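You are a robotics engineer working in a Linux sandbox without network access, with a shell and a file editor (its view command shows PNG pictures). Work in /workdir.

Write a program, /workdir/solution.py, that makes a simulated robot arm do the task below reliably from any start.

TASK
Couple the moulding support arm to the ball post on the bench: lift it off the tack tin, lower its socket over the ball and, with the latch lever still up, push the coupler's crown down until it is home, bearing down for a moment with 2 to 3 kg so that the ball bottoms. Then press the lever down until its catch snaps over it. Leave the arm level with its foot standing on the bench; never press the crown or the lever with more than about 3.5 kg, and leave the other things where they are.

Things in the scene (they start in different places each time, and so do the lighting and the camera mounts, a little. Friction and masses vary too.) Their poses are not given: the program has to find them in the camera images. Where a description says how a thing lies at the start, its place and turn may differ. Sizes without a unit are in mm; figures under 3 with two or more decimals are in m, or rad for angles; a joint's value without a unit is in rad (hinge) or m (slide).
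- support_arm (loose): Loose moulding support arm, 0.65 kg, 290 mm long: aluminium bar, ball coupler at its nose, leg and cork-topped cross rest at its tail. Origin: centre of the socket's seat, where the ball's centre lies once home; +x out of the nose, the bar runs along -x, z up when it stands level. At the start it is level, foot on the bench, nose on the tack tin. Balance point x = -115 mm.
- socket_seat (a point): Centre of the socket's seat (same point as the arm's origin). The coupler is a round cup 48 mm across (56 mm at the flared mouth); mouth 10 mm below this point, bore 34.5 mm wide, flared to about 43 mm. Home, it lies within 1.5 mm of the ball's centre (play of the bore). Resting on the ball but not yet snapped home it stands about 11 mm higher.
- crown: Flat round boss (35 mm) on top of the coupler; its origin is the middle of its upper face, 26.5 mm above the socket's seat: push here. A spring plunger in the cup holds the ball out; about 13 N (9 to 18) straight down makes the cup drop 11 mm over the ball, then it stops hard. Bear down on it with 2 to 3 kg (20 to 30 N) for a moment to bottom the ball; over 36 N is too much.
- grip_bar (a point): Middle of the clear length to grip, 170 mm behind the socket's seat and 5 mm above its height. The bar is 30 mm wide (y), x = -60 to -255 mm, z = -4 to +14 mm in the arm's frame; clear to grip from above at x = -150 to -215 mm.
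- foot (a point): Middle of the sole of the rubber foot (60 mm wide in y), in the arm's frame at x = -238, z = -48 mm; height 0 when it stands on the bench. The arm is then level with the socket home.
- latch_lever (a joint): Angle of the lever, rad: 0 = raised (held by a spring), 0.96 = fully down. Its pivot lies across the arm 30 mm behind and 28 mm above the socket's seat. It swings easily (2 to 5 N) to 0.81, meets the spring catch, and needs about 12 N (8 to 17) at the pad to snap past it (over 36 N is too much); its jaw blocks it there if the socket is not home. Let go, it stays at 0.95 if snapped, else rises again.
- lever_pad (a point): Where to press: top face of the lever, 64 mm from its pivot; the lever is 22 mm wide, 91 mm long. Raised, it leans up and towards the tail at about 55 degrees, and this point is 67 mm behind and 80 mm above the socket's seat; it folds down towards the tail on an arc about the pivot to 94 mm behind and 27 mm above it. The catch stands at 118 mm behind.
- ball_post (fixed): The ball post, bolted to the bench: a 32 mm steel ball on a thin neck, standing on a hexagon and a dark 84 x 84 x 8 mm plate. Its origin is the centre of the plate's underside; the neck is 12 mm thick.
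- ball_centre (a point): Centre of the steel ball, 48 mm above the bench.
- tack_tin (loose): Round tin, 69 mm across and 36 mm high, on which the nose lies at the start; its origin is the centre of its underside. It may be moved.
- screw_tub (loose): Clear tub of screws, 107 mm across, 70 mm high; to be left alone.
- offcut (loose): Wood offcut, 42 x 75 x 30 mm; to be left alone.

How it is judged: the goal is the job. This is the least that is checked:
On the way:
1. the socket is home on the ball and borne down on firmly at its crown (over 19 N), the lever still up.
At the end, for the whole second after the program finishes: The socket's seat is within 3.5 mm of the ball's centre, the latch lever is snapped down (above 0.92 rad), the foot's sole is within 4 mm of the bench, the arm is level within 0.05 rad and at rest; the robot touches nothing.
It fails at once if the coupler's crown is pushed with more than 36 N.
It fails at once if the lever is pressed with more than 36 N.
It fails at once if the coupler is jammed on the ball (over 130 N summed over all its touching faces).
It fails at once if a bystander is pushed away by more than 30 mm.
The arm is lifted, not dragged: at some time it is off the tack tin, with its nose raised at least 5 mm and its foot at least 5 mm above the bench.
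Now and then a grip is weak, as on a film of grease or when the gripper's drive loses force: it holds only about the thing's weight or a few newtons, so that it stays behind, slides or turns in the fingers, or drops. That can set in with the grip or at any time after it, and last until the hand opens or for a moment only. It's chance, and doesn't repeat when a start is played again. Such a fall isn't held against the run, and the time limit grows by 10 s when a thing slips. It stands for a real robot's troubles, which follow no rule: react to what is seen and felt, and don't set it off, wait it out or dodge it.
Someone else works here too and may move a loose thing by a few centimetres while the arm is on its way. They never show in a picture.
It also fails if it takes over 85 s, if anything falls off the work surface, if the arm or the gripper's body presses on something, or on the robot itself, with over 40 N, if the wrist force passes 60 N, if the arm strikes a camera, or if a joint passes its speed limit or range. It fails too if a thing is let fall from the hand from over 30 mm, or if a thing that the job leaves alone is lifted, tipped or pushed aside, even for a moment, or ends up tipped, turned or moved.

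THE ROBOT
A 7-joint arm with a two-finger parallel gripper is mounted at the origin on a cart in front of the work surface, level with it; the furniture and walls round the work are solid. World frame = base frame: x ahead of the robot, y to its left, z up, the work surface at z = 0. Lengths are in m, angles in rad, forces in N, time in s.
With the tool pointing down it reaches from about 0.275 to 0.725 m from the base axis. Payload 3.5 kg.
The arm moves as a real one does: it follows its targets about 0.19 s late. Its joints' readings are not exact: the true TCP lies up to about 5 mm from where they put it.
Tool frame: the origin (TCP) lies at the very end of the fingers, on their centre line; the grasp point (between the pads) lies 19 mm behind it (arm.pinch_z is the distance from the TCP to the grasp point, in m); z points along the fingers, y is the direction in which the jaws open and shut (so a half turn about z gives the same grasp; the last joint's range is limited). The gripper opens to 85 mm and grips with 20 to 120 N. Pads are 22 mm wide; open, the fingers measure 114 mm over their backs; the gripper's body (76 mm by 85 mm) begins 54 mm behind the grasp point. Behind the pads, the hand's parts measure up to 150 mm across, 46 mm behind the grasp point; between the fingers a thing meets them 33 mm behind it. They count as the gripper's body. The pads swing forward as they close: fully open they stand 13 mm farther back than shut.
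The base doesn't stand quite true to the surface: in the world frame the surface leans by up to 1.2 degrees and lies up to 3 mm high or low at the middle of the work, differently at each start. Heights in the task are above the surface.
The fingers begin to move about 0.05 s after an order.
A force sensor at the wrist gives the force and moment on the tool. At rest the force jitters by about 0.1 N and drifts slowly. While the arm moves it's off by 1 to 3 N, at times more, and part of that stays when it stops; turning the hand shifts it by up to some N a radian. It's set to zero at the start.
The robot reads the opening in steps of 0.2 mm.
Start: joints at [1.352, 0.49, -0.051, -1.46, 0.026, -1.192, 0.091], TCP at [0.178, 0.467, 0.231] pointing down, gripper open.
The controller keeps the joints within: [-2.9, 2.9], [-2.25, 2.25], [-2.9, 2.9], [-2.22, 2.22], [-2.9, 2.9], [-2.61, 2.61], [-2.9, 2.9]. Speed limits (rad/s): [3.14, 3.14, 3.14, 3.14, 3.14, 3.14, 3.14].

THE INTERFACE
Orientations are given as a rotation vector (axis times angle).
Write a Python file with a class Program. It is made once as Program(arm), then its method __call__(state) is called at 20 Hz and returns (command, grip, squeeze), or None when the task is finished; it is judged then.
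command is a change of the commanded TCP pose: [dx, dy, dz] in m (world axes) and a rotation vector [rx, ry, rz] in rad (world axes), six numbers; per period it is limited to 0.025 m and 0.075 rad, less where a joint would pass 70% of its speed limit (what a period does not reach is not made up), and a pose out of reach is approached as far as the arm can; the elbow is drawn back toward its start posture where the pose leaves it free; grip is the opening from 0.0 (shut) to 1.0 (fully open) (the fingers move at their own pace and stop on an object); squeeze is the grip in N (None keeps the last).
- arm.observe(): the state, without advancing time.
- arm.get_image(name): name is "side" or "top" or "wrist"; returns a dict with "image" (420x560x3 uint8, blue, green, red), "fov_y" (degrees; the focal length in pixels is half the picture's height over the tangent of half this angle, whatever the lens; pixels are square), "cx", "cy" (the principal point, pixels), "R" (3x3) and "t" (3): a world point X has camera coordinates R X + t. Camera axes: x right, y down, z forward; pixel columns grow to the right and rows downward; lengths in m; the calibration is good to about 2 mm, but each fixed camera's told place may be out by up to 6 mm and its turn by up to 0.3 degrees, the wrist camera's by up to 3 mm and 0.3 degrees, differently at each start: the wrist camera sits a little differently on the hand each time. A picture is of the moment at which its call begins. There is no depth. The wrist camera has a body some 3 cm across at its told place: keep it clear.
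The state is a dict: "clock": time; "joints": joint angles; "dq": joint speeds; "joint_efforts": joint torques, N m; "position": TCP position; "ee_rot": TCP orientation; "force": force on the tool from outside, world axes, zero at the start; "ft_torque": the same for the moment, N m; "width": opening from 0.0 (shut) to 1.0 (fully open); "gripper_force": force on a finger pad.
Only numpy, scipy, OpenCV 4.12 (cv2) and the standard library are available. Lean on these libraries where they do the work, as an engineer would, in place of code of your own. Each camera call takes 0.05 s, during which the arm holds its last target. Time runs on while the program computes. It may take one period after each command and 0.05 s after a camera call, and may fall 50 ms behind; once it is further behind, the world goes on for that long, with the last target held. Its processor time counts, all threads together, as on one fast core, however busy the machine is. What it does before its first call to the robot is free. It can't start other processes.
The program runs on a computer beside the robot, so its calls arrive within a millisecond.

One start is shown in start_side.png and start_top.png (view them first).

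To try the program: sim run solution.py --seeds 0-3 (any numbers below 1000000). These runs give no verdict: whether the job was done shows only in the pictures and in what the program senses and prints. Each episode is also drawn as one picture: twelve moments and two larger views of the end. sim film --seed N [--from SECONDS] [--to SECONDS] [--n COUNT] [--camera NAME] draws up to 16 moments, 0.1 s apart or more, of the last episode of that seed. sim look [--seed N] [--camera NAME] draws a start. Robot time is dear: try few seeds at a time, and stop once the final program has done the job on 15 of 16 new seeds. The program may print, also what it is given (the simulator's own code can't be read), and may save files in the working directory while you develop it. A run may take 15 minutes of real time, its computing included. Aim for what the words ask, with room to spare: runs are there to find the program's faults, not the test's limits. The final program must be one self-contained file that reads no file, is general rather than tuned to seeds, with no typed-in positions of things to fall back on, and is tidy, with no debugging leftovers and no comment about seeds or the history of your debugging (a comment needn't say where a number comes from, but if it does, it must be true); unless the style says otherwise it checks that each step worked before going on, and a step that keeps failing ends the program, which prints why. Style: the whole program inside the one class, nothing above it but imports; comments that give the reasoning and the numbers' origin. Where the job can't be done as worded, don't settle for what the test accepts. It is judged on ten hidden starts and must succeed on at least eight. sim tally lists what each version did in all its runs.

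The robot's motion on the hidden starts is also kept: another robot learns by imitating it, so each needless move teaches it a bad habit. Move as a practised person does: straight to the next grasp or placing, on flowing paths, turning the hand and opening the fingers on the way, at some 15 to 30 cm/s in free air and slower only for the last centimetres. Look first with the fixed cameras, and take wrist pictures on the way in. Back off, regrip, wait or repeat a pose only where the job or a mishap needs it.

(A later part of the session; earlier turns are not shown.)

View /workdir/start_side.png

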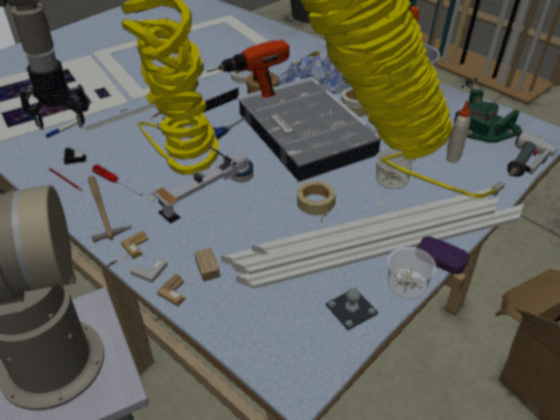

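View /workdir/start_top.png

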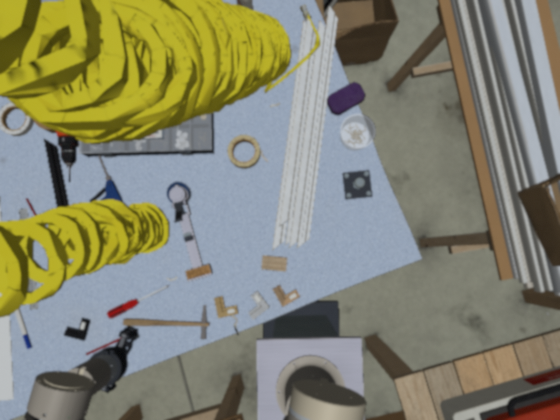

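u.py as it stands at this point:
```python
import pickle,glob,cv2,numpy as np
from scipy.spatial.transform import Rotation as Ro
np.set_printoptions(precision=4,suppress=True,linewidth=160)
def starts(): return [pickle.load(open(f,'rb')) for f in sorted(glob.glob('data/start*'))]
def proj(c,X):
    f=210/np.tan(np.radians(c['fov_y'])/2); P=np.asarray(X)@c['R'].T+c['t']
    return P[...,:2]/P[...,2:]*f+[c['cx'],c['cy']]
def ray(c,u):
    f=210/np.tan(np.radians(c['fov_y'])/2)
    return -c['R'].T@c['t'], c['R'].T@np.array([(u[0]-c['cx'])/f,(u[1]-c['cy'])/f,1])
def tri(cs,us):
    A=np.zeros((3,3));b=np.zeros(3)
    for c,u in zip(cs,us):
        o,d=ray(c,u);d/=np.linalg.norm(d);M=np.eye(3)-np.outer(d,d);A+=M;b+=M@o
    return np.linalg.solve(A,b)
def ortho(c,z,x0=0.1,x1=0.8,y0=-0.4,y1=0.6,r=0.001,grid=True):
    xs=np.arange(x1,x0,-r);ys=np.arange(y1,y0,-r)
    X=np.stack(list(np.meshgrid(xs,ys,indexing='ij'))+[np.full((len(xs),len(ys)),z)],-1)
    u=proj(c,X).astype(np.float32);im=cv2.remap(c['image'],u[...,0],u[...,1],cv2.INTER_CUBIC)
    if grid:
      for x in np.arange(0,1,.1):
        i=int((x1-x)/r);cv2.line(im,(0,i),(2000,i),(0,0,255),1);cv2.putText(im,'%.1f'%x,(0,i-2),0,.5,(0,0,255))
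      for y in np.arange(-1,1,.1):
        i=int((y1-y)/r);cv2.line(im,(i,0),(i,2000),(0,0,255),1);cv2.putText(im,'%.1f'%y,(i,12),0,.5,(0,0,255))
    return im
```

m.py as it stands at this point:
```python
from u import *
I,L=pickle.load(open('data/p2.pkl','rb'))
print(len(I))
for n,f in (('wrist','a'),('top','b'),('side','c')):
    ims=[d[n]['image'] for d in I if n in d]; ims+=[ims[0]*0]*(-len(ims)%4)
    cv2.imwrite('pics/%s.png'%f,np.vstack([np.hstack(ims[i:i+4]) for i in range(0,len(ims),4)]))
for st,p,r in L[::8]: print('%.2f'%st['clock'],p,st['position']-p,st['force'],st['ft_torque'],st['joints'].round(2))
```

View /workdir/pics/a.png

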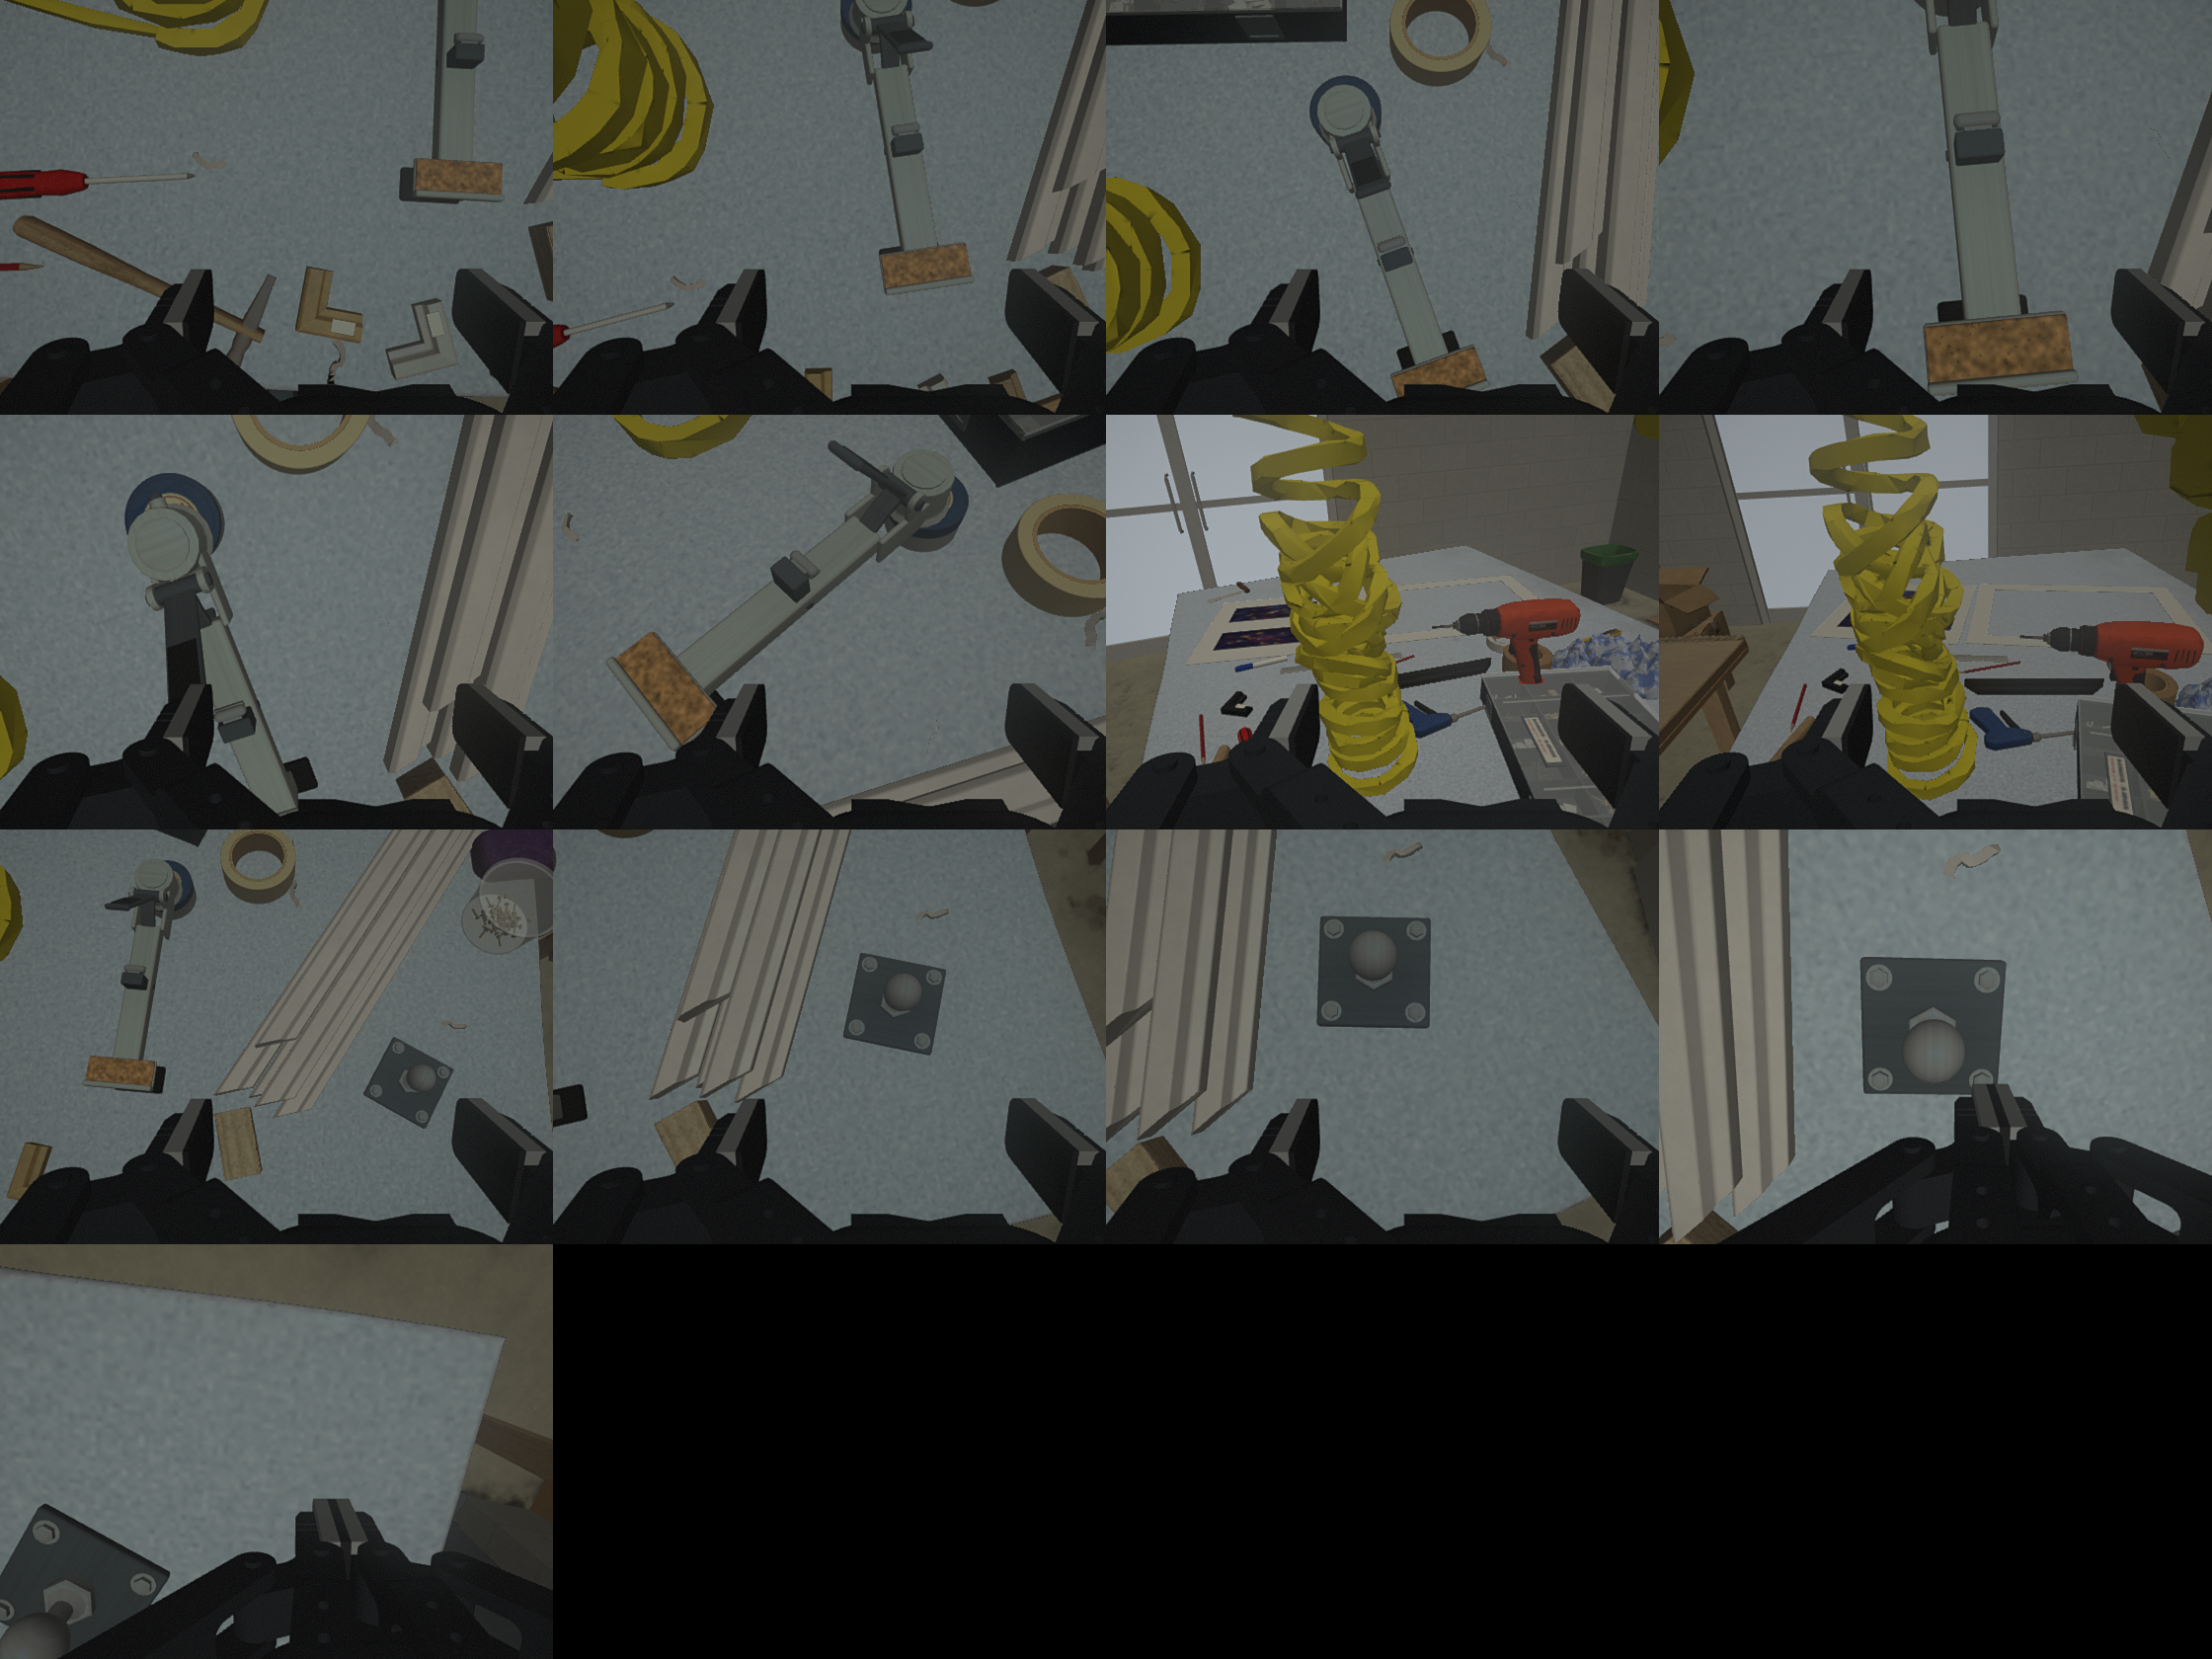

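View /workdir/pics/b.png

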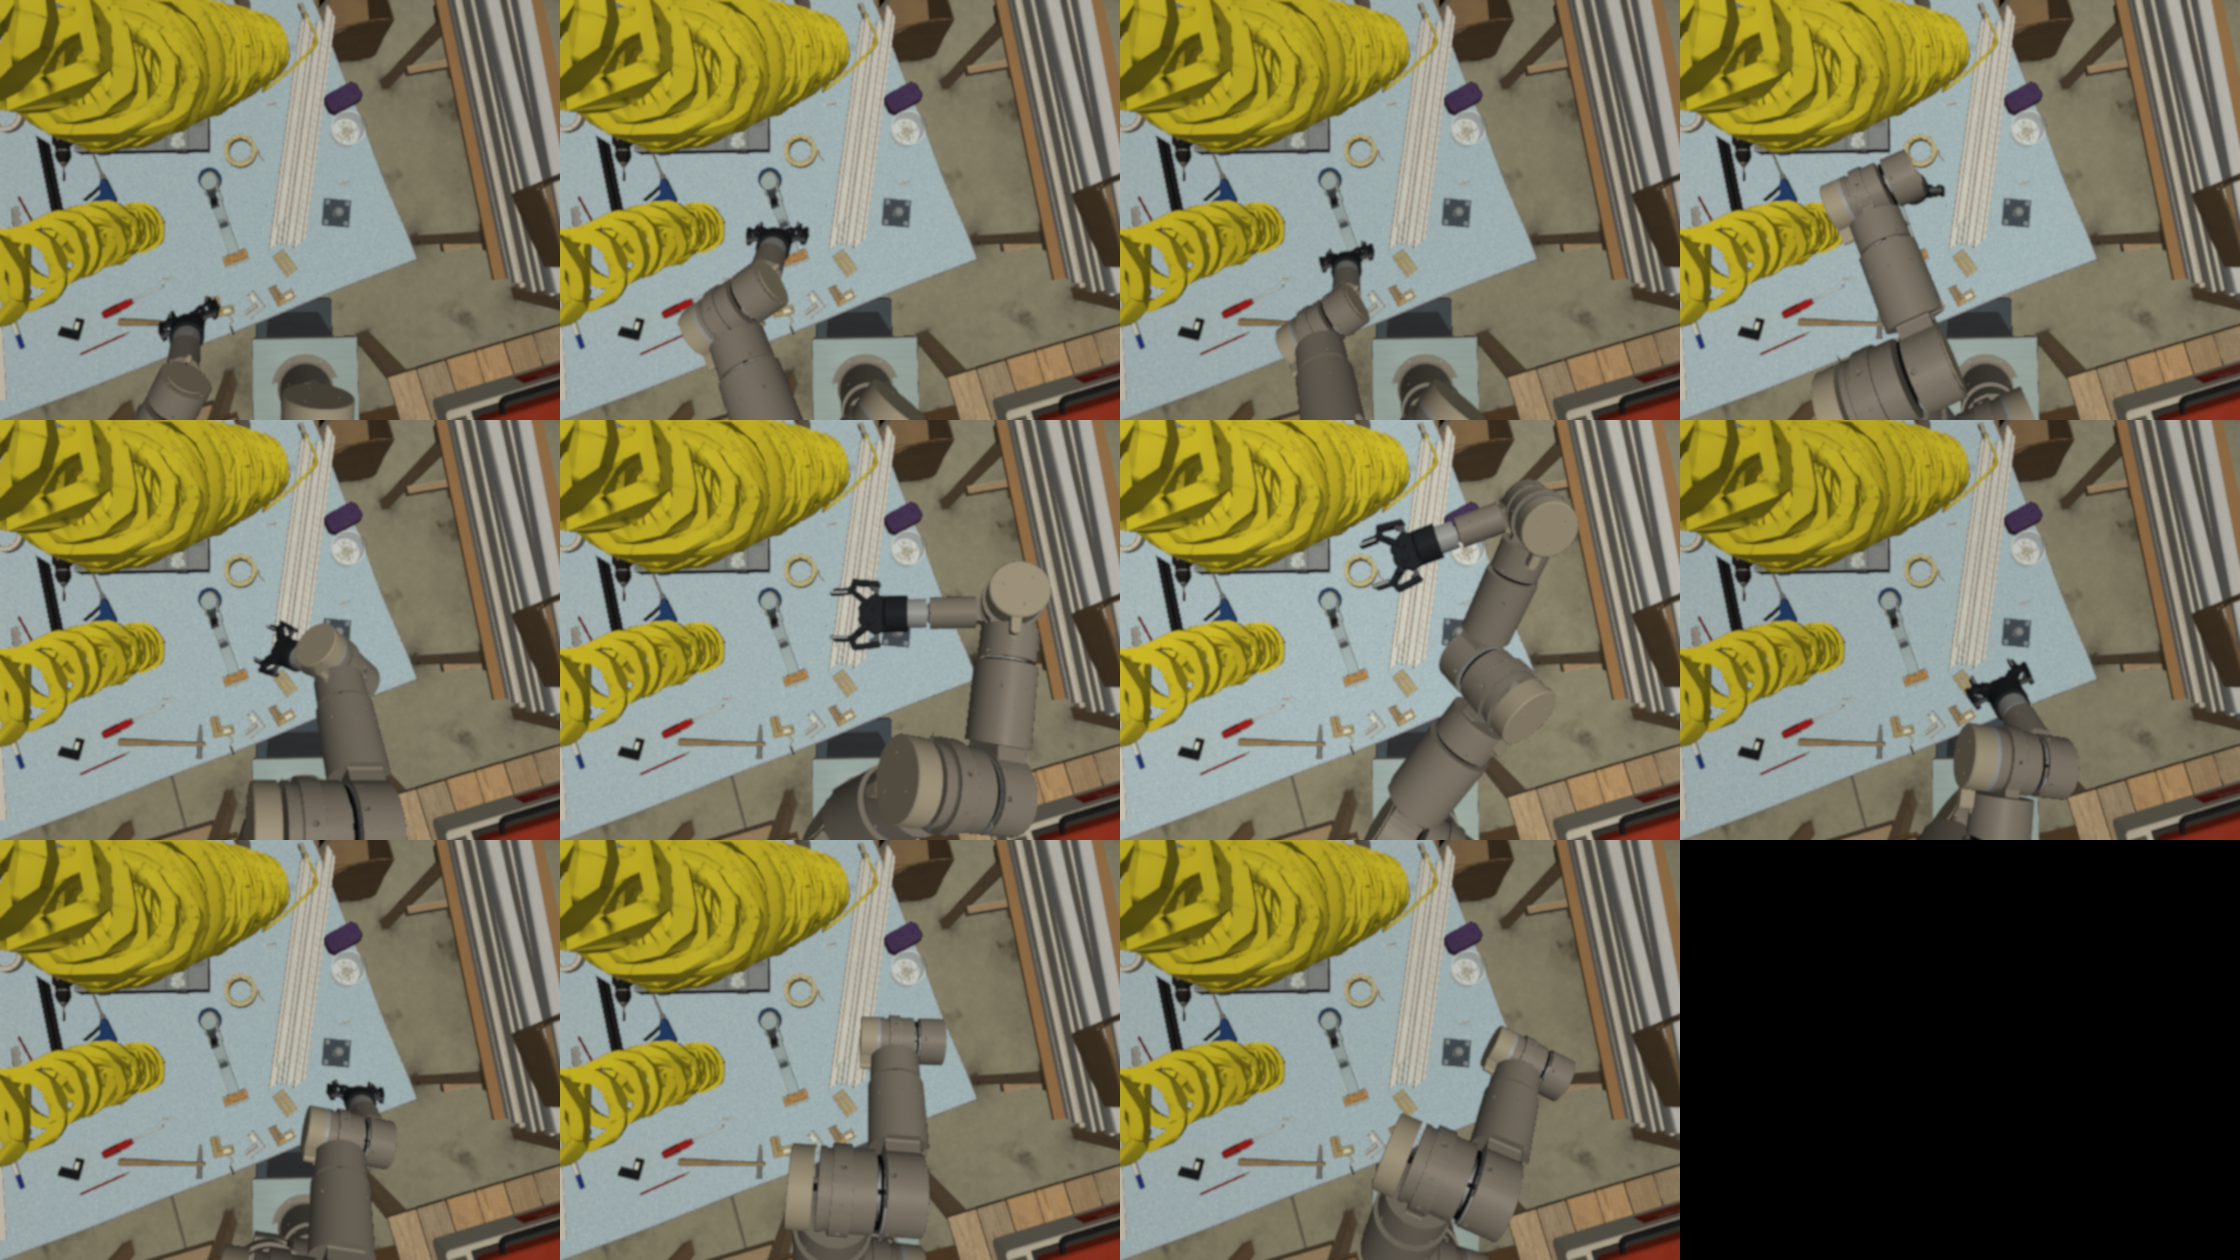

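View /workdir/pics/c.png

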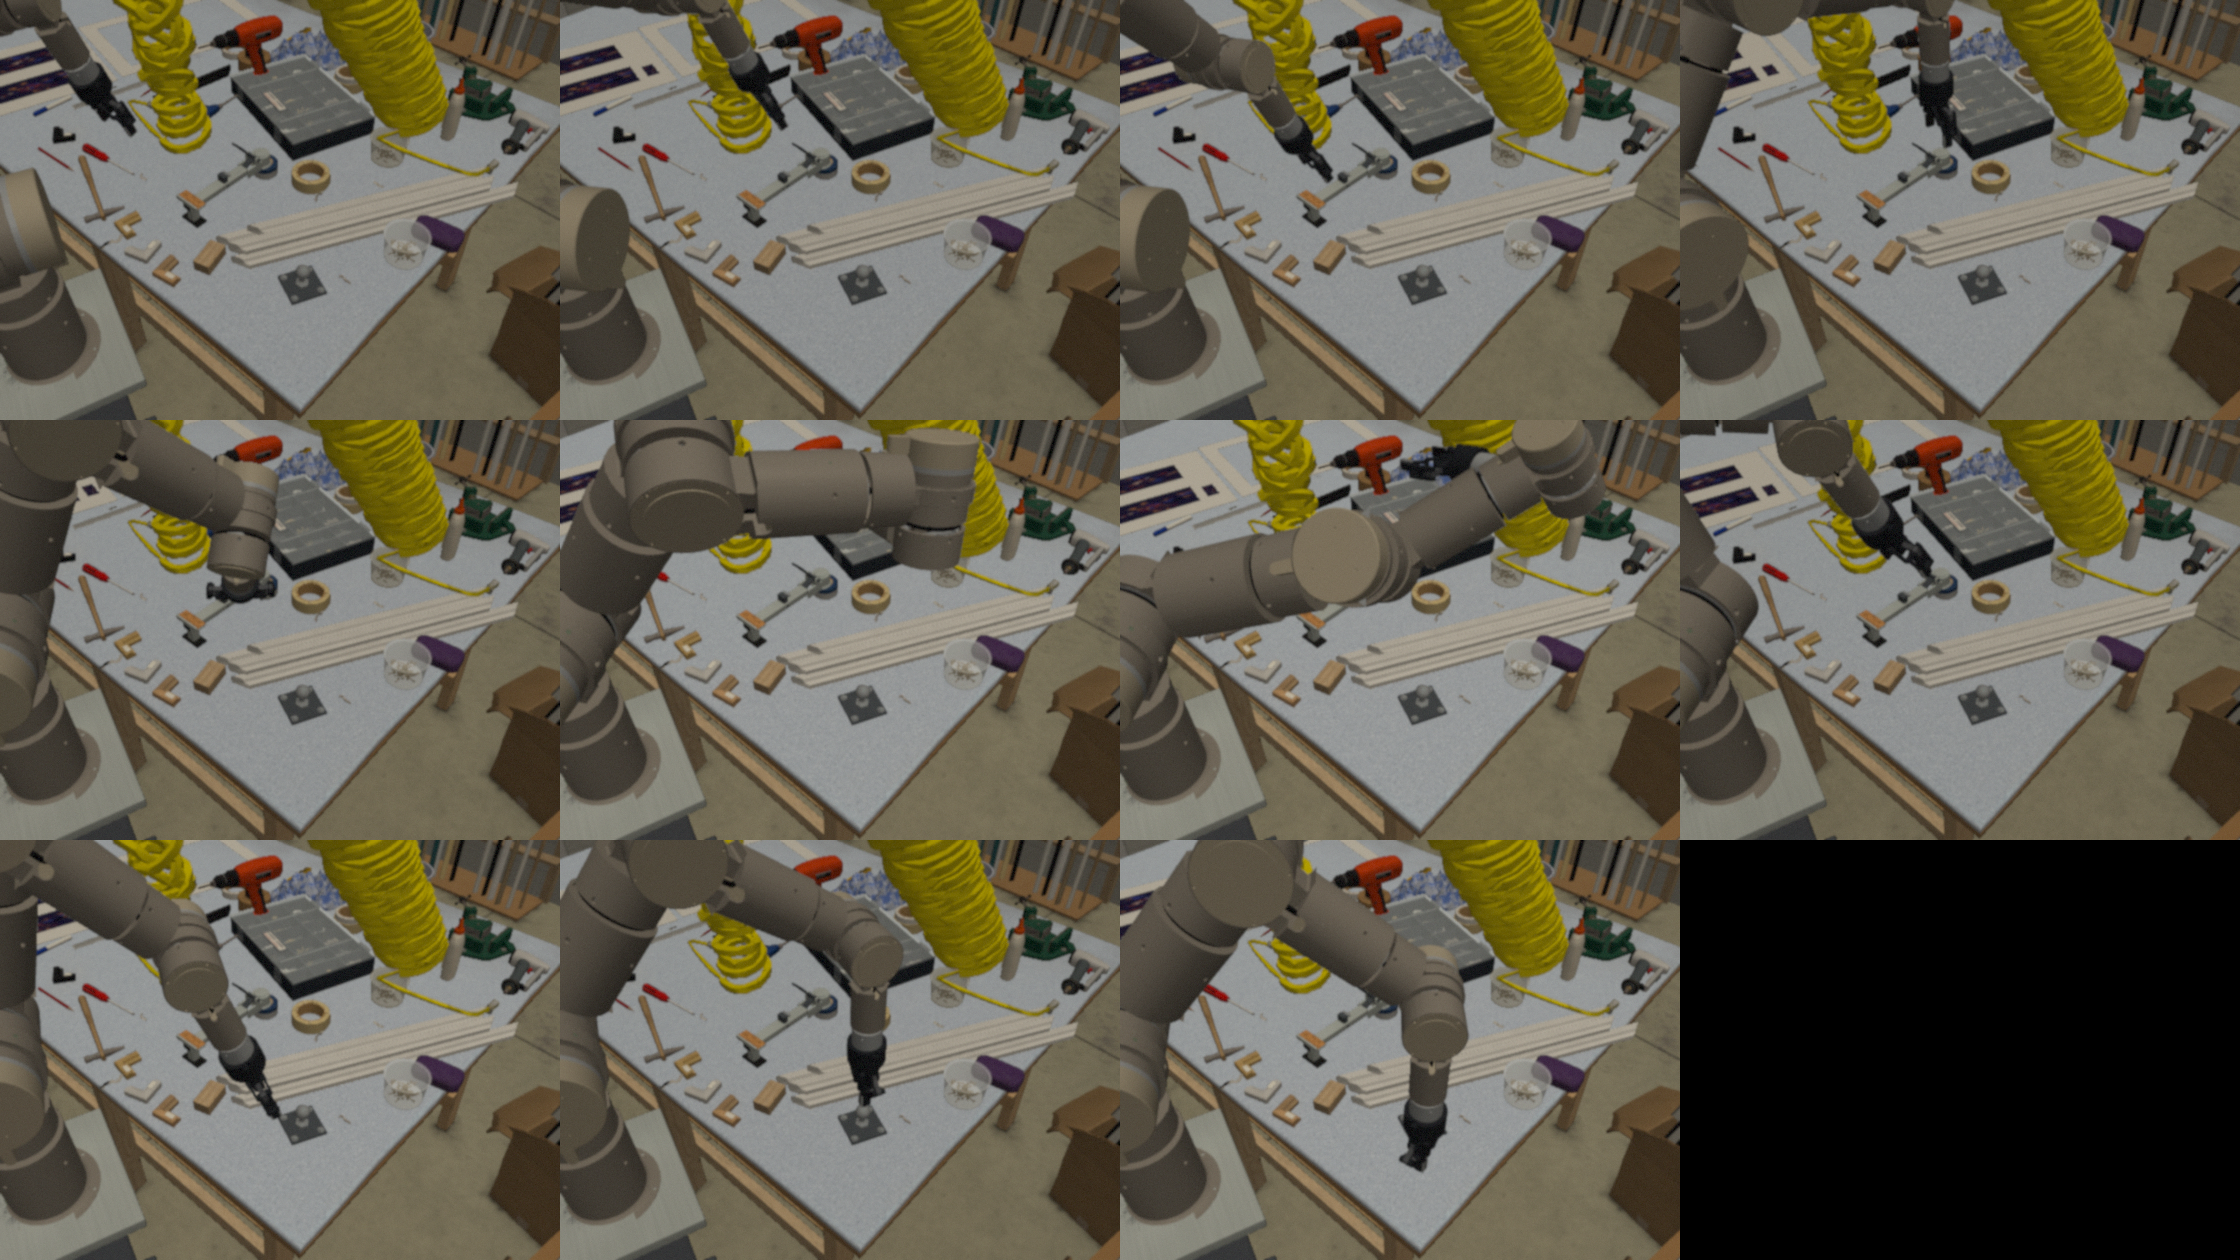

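```bash
cd /workdir; cat > kin.py <<'E'
from u import *
from scipy.optimize import least_squares
I,L=pickle.load(open('data/p2.pkl','rb'))
Q=np.array([s['joints'] for s,_,_ in L]);P=np.array([s['position'] for s,_,_ in L]);RR=Ro.from_rotvec([s['ee_rot'] for s,_,_ in L])
import itertools
def rots(q,sg):
    R=Ro.identity(len(q));out=[]
    for i in range(7):
        a=np.zeros(3);a[2 if i%2==0 else 1]=sg[i];R=R*Ro.from_rotvec(q[:,i:i+1]*a);out.append(R)
    return out
best=min(((np.linalg.norm((lambda E:(E*E.mean().inv()).as_rotvec())(rots(Q,sg)[-1].inv()*RR),axis=1).mean(),sg) for sg in itertools.product((1,-1),repeat=7)))
print(best);sg=best[1];Rs=rots(Q,sg);print((Rs[-1].inv()*RR).mean().as_matrix())
A=np.concatenate([np.tile(np.eye(3),(len(Q),1,1))]+[r.as_matrix() for r in Rs],2).reshape(-1,24)
x=np.linalg.lstsq(A,P.ravel(),rcond=1e-4)[0];print(x.reshape(-1,3),np.abs(A@x-P.ravel()).max())
E
python3 kin.py
cat > m.py <<'E'
from u import *
I,L=pickle.load(open('data/p2.pkl','rb'))
def z(i,x,y,w,h,k=3):
    im=I[i]['wrist']['image'][y:y+h,x:x+w]; im=cv2.resize(np.clip(im*1.7,0,255).astype(np.uint8),None,fx=k,fy=k,interpolation=2)
    for a in range(-(-x//20)*20,x+w,20): cv2.line(im,(int((a-x+.5)*k),0),(int((a-x+.5)*k),10),(0,0,255));cv2.putText(im,str(a),(int((a-x)*k)-12,22),0,.4,(0,0,255))
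    for a in range(-(-y//20)*20,y+h,20): cv2.line(im,(0,int((a-y+.5)*k)),(10,int((a-y+.5)*k)),(0,0,255));cv2.putText(im,str(a),(12,int((a-y)*k)+5),0,.4,(0,0,255))
    return im
cv2.imwrite('pics/a.png',np.hstack([z(5,40,0,400,420),z(3,250,0,190,420)]))
cv2.imwrite('pics/b.png',np.hstack([z(4,110,0,230,420),z(2,190,0,210,420),z(1,280,0,160,420)]))
E
python3 m.py
```

View /workdir/pics/a.png

View /workdir/pics/b.png

```text
(np.float64(3.834626203153232e-16), (1, 1, 1, -1, 1, -1, 1))
[[-1. -0. -0.]
 [ 0. -1.  0.]
 [-0. -0.  1.]]
[[-0.     -0.      0.1724]
 [-0.      0.0597  0.1724]
 [-0.      0.0597  0.2083]
 [-0.     -0.0497  0.2083]
 [-0.     -0.0497  0.1656]
 [-0.     -0.038   0.1656]
 [-0.     -0.038   0.1805]
 [ 0.     -0.      0.1805]] 1.582067810090848e-15
```

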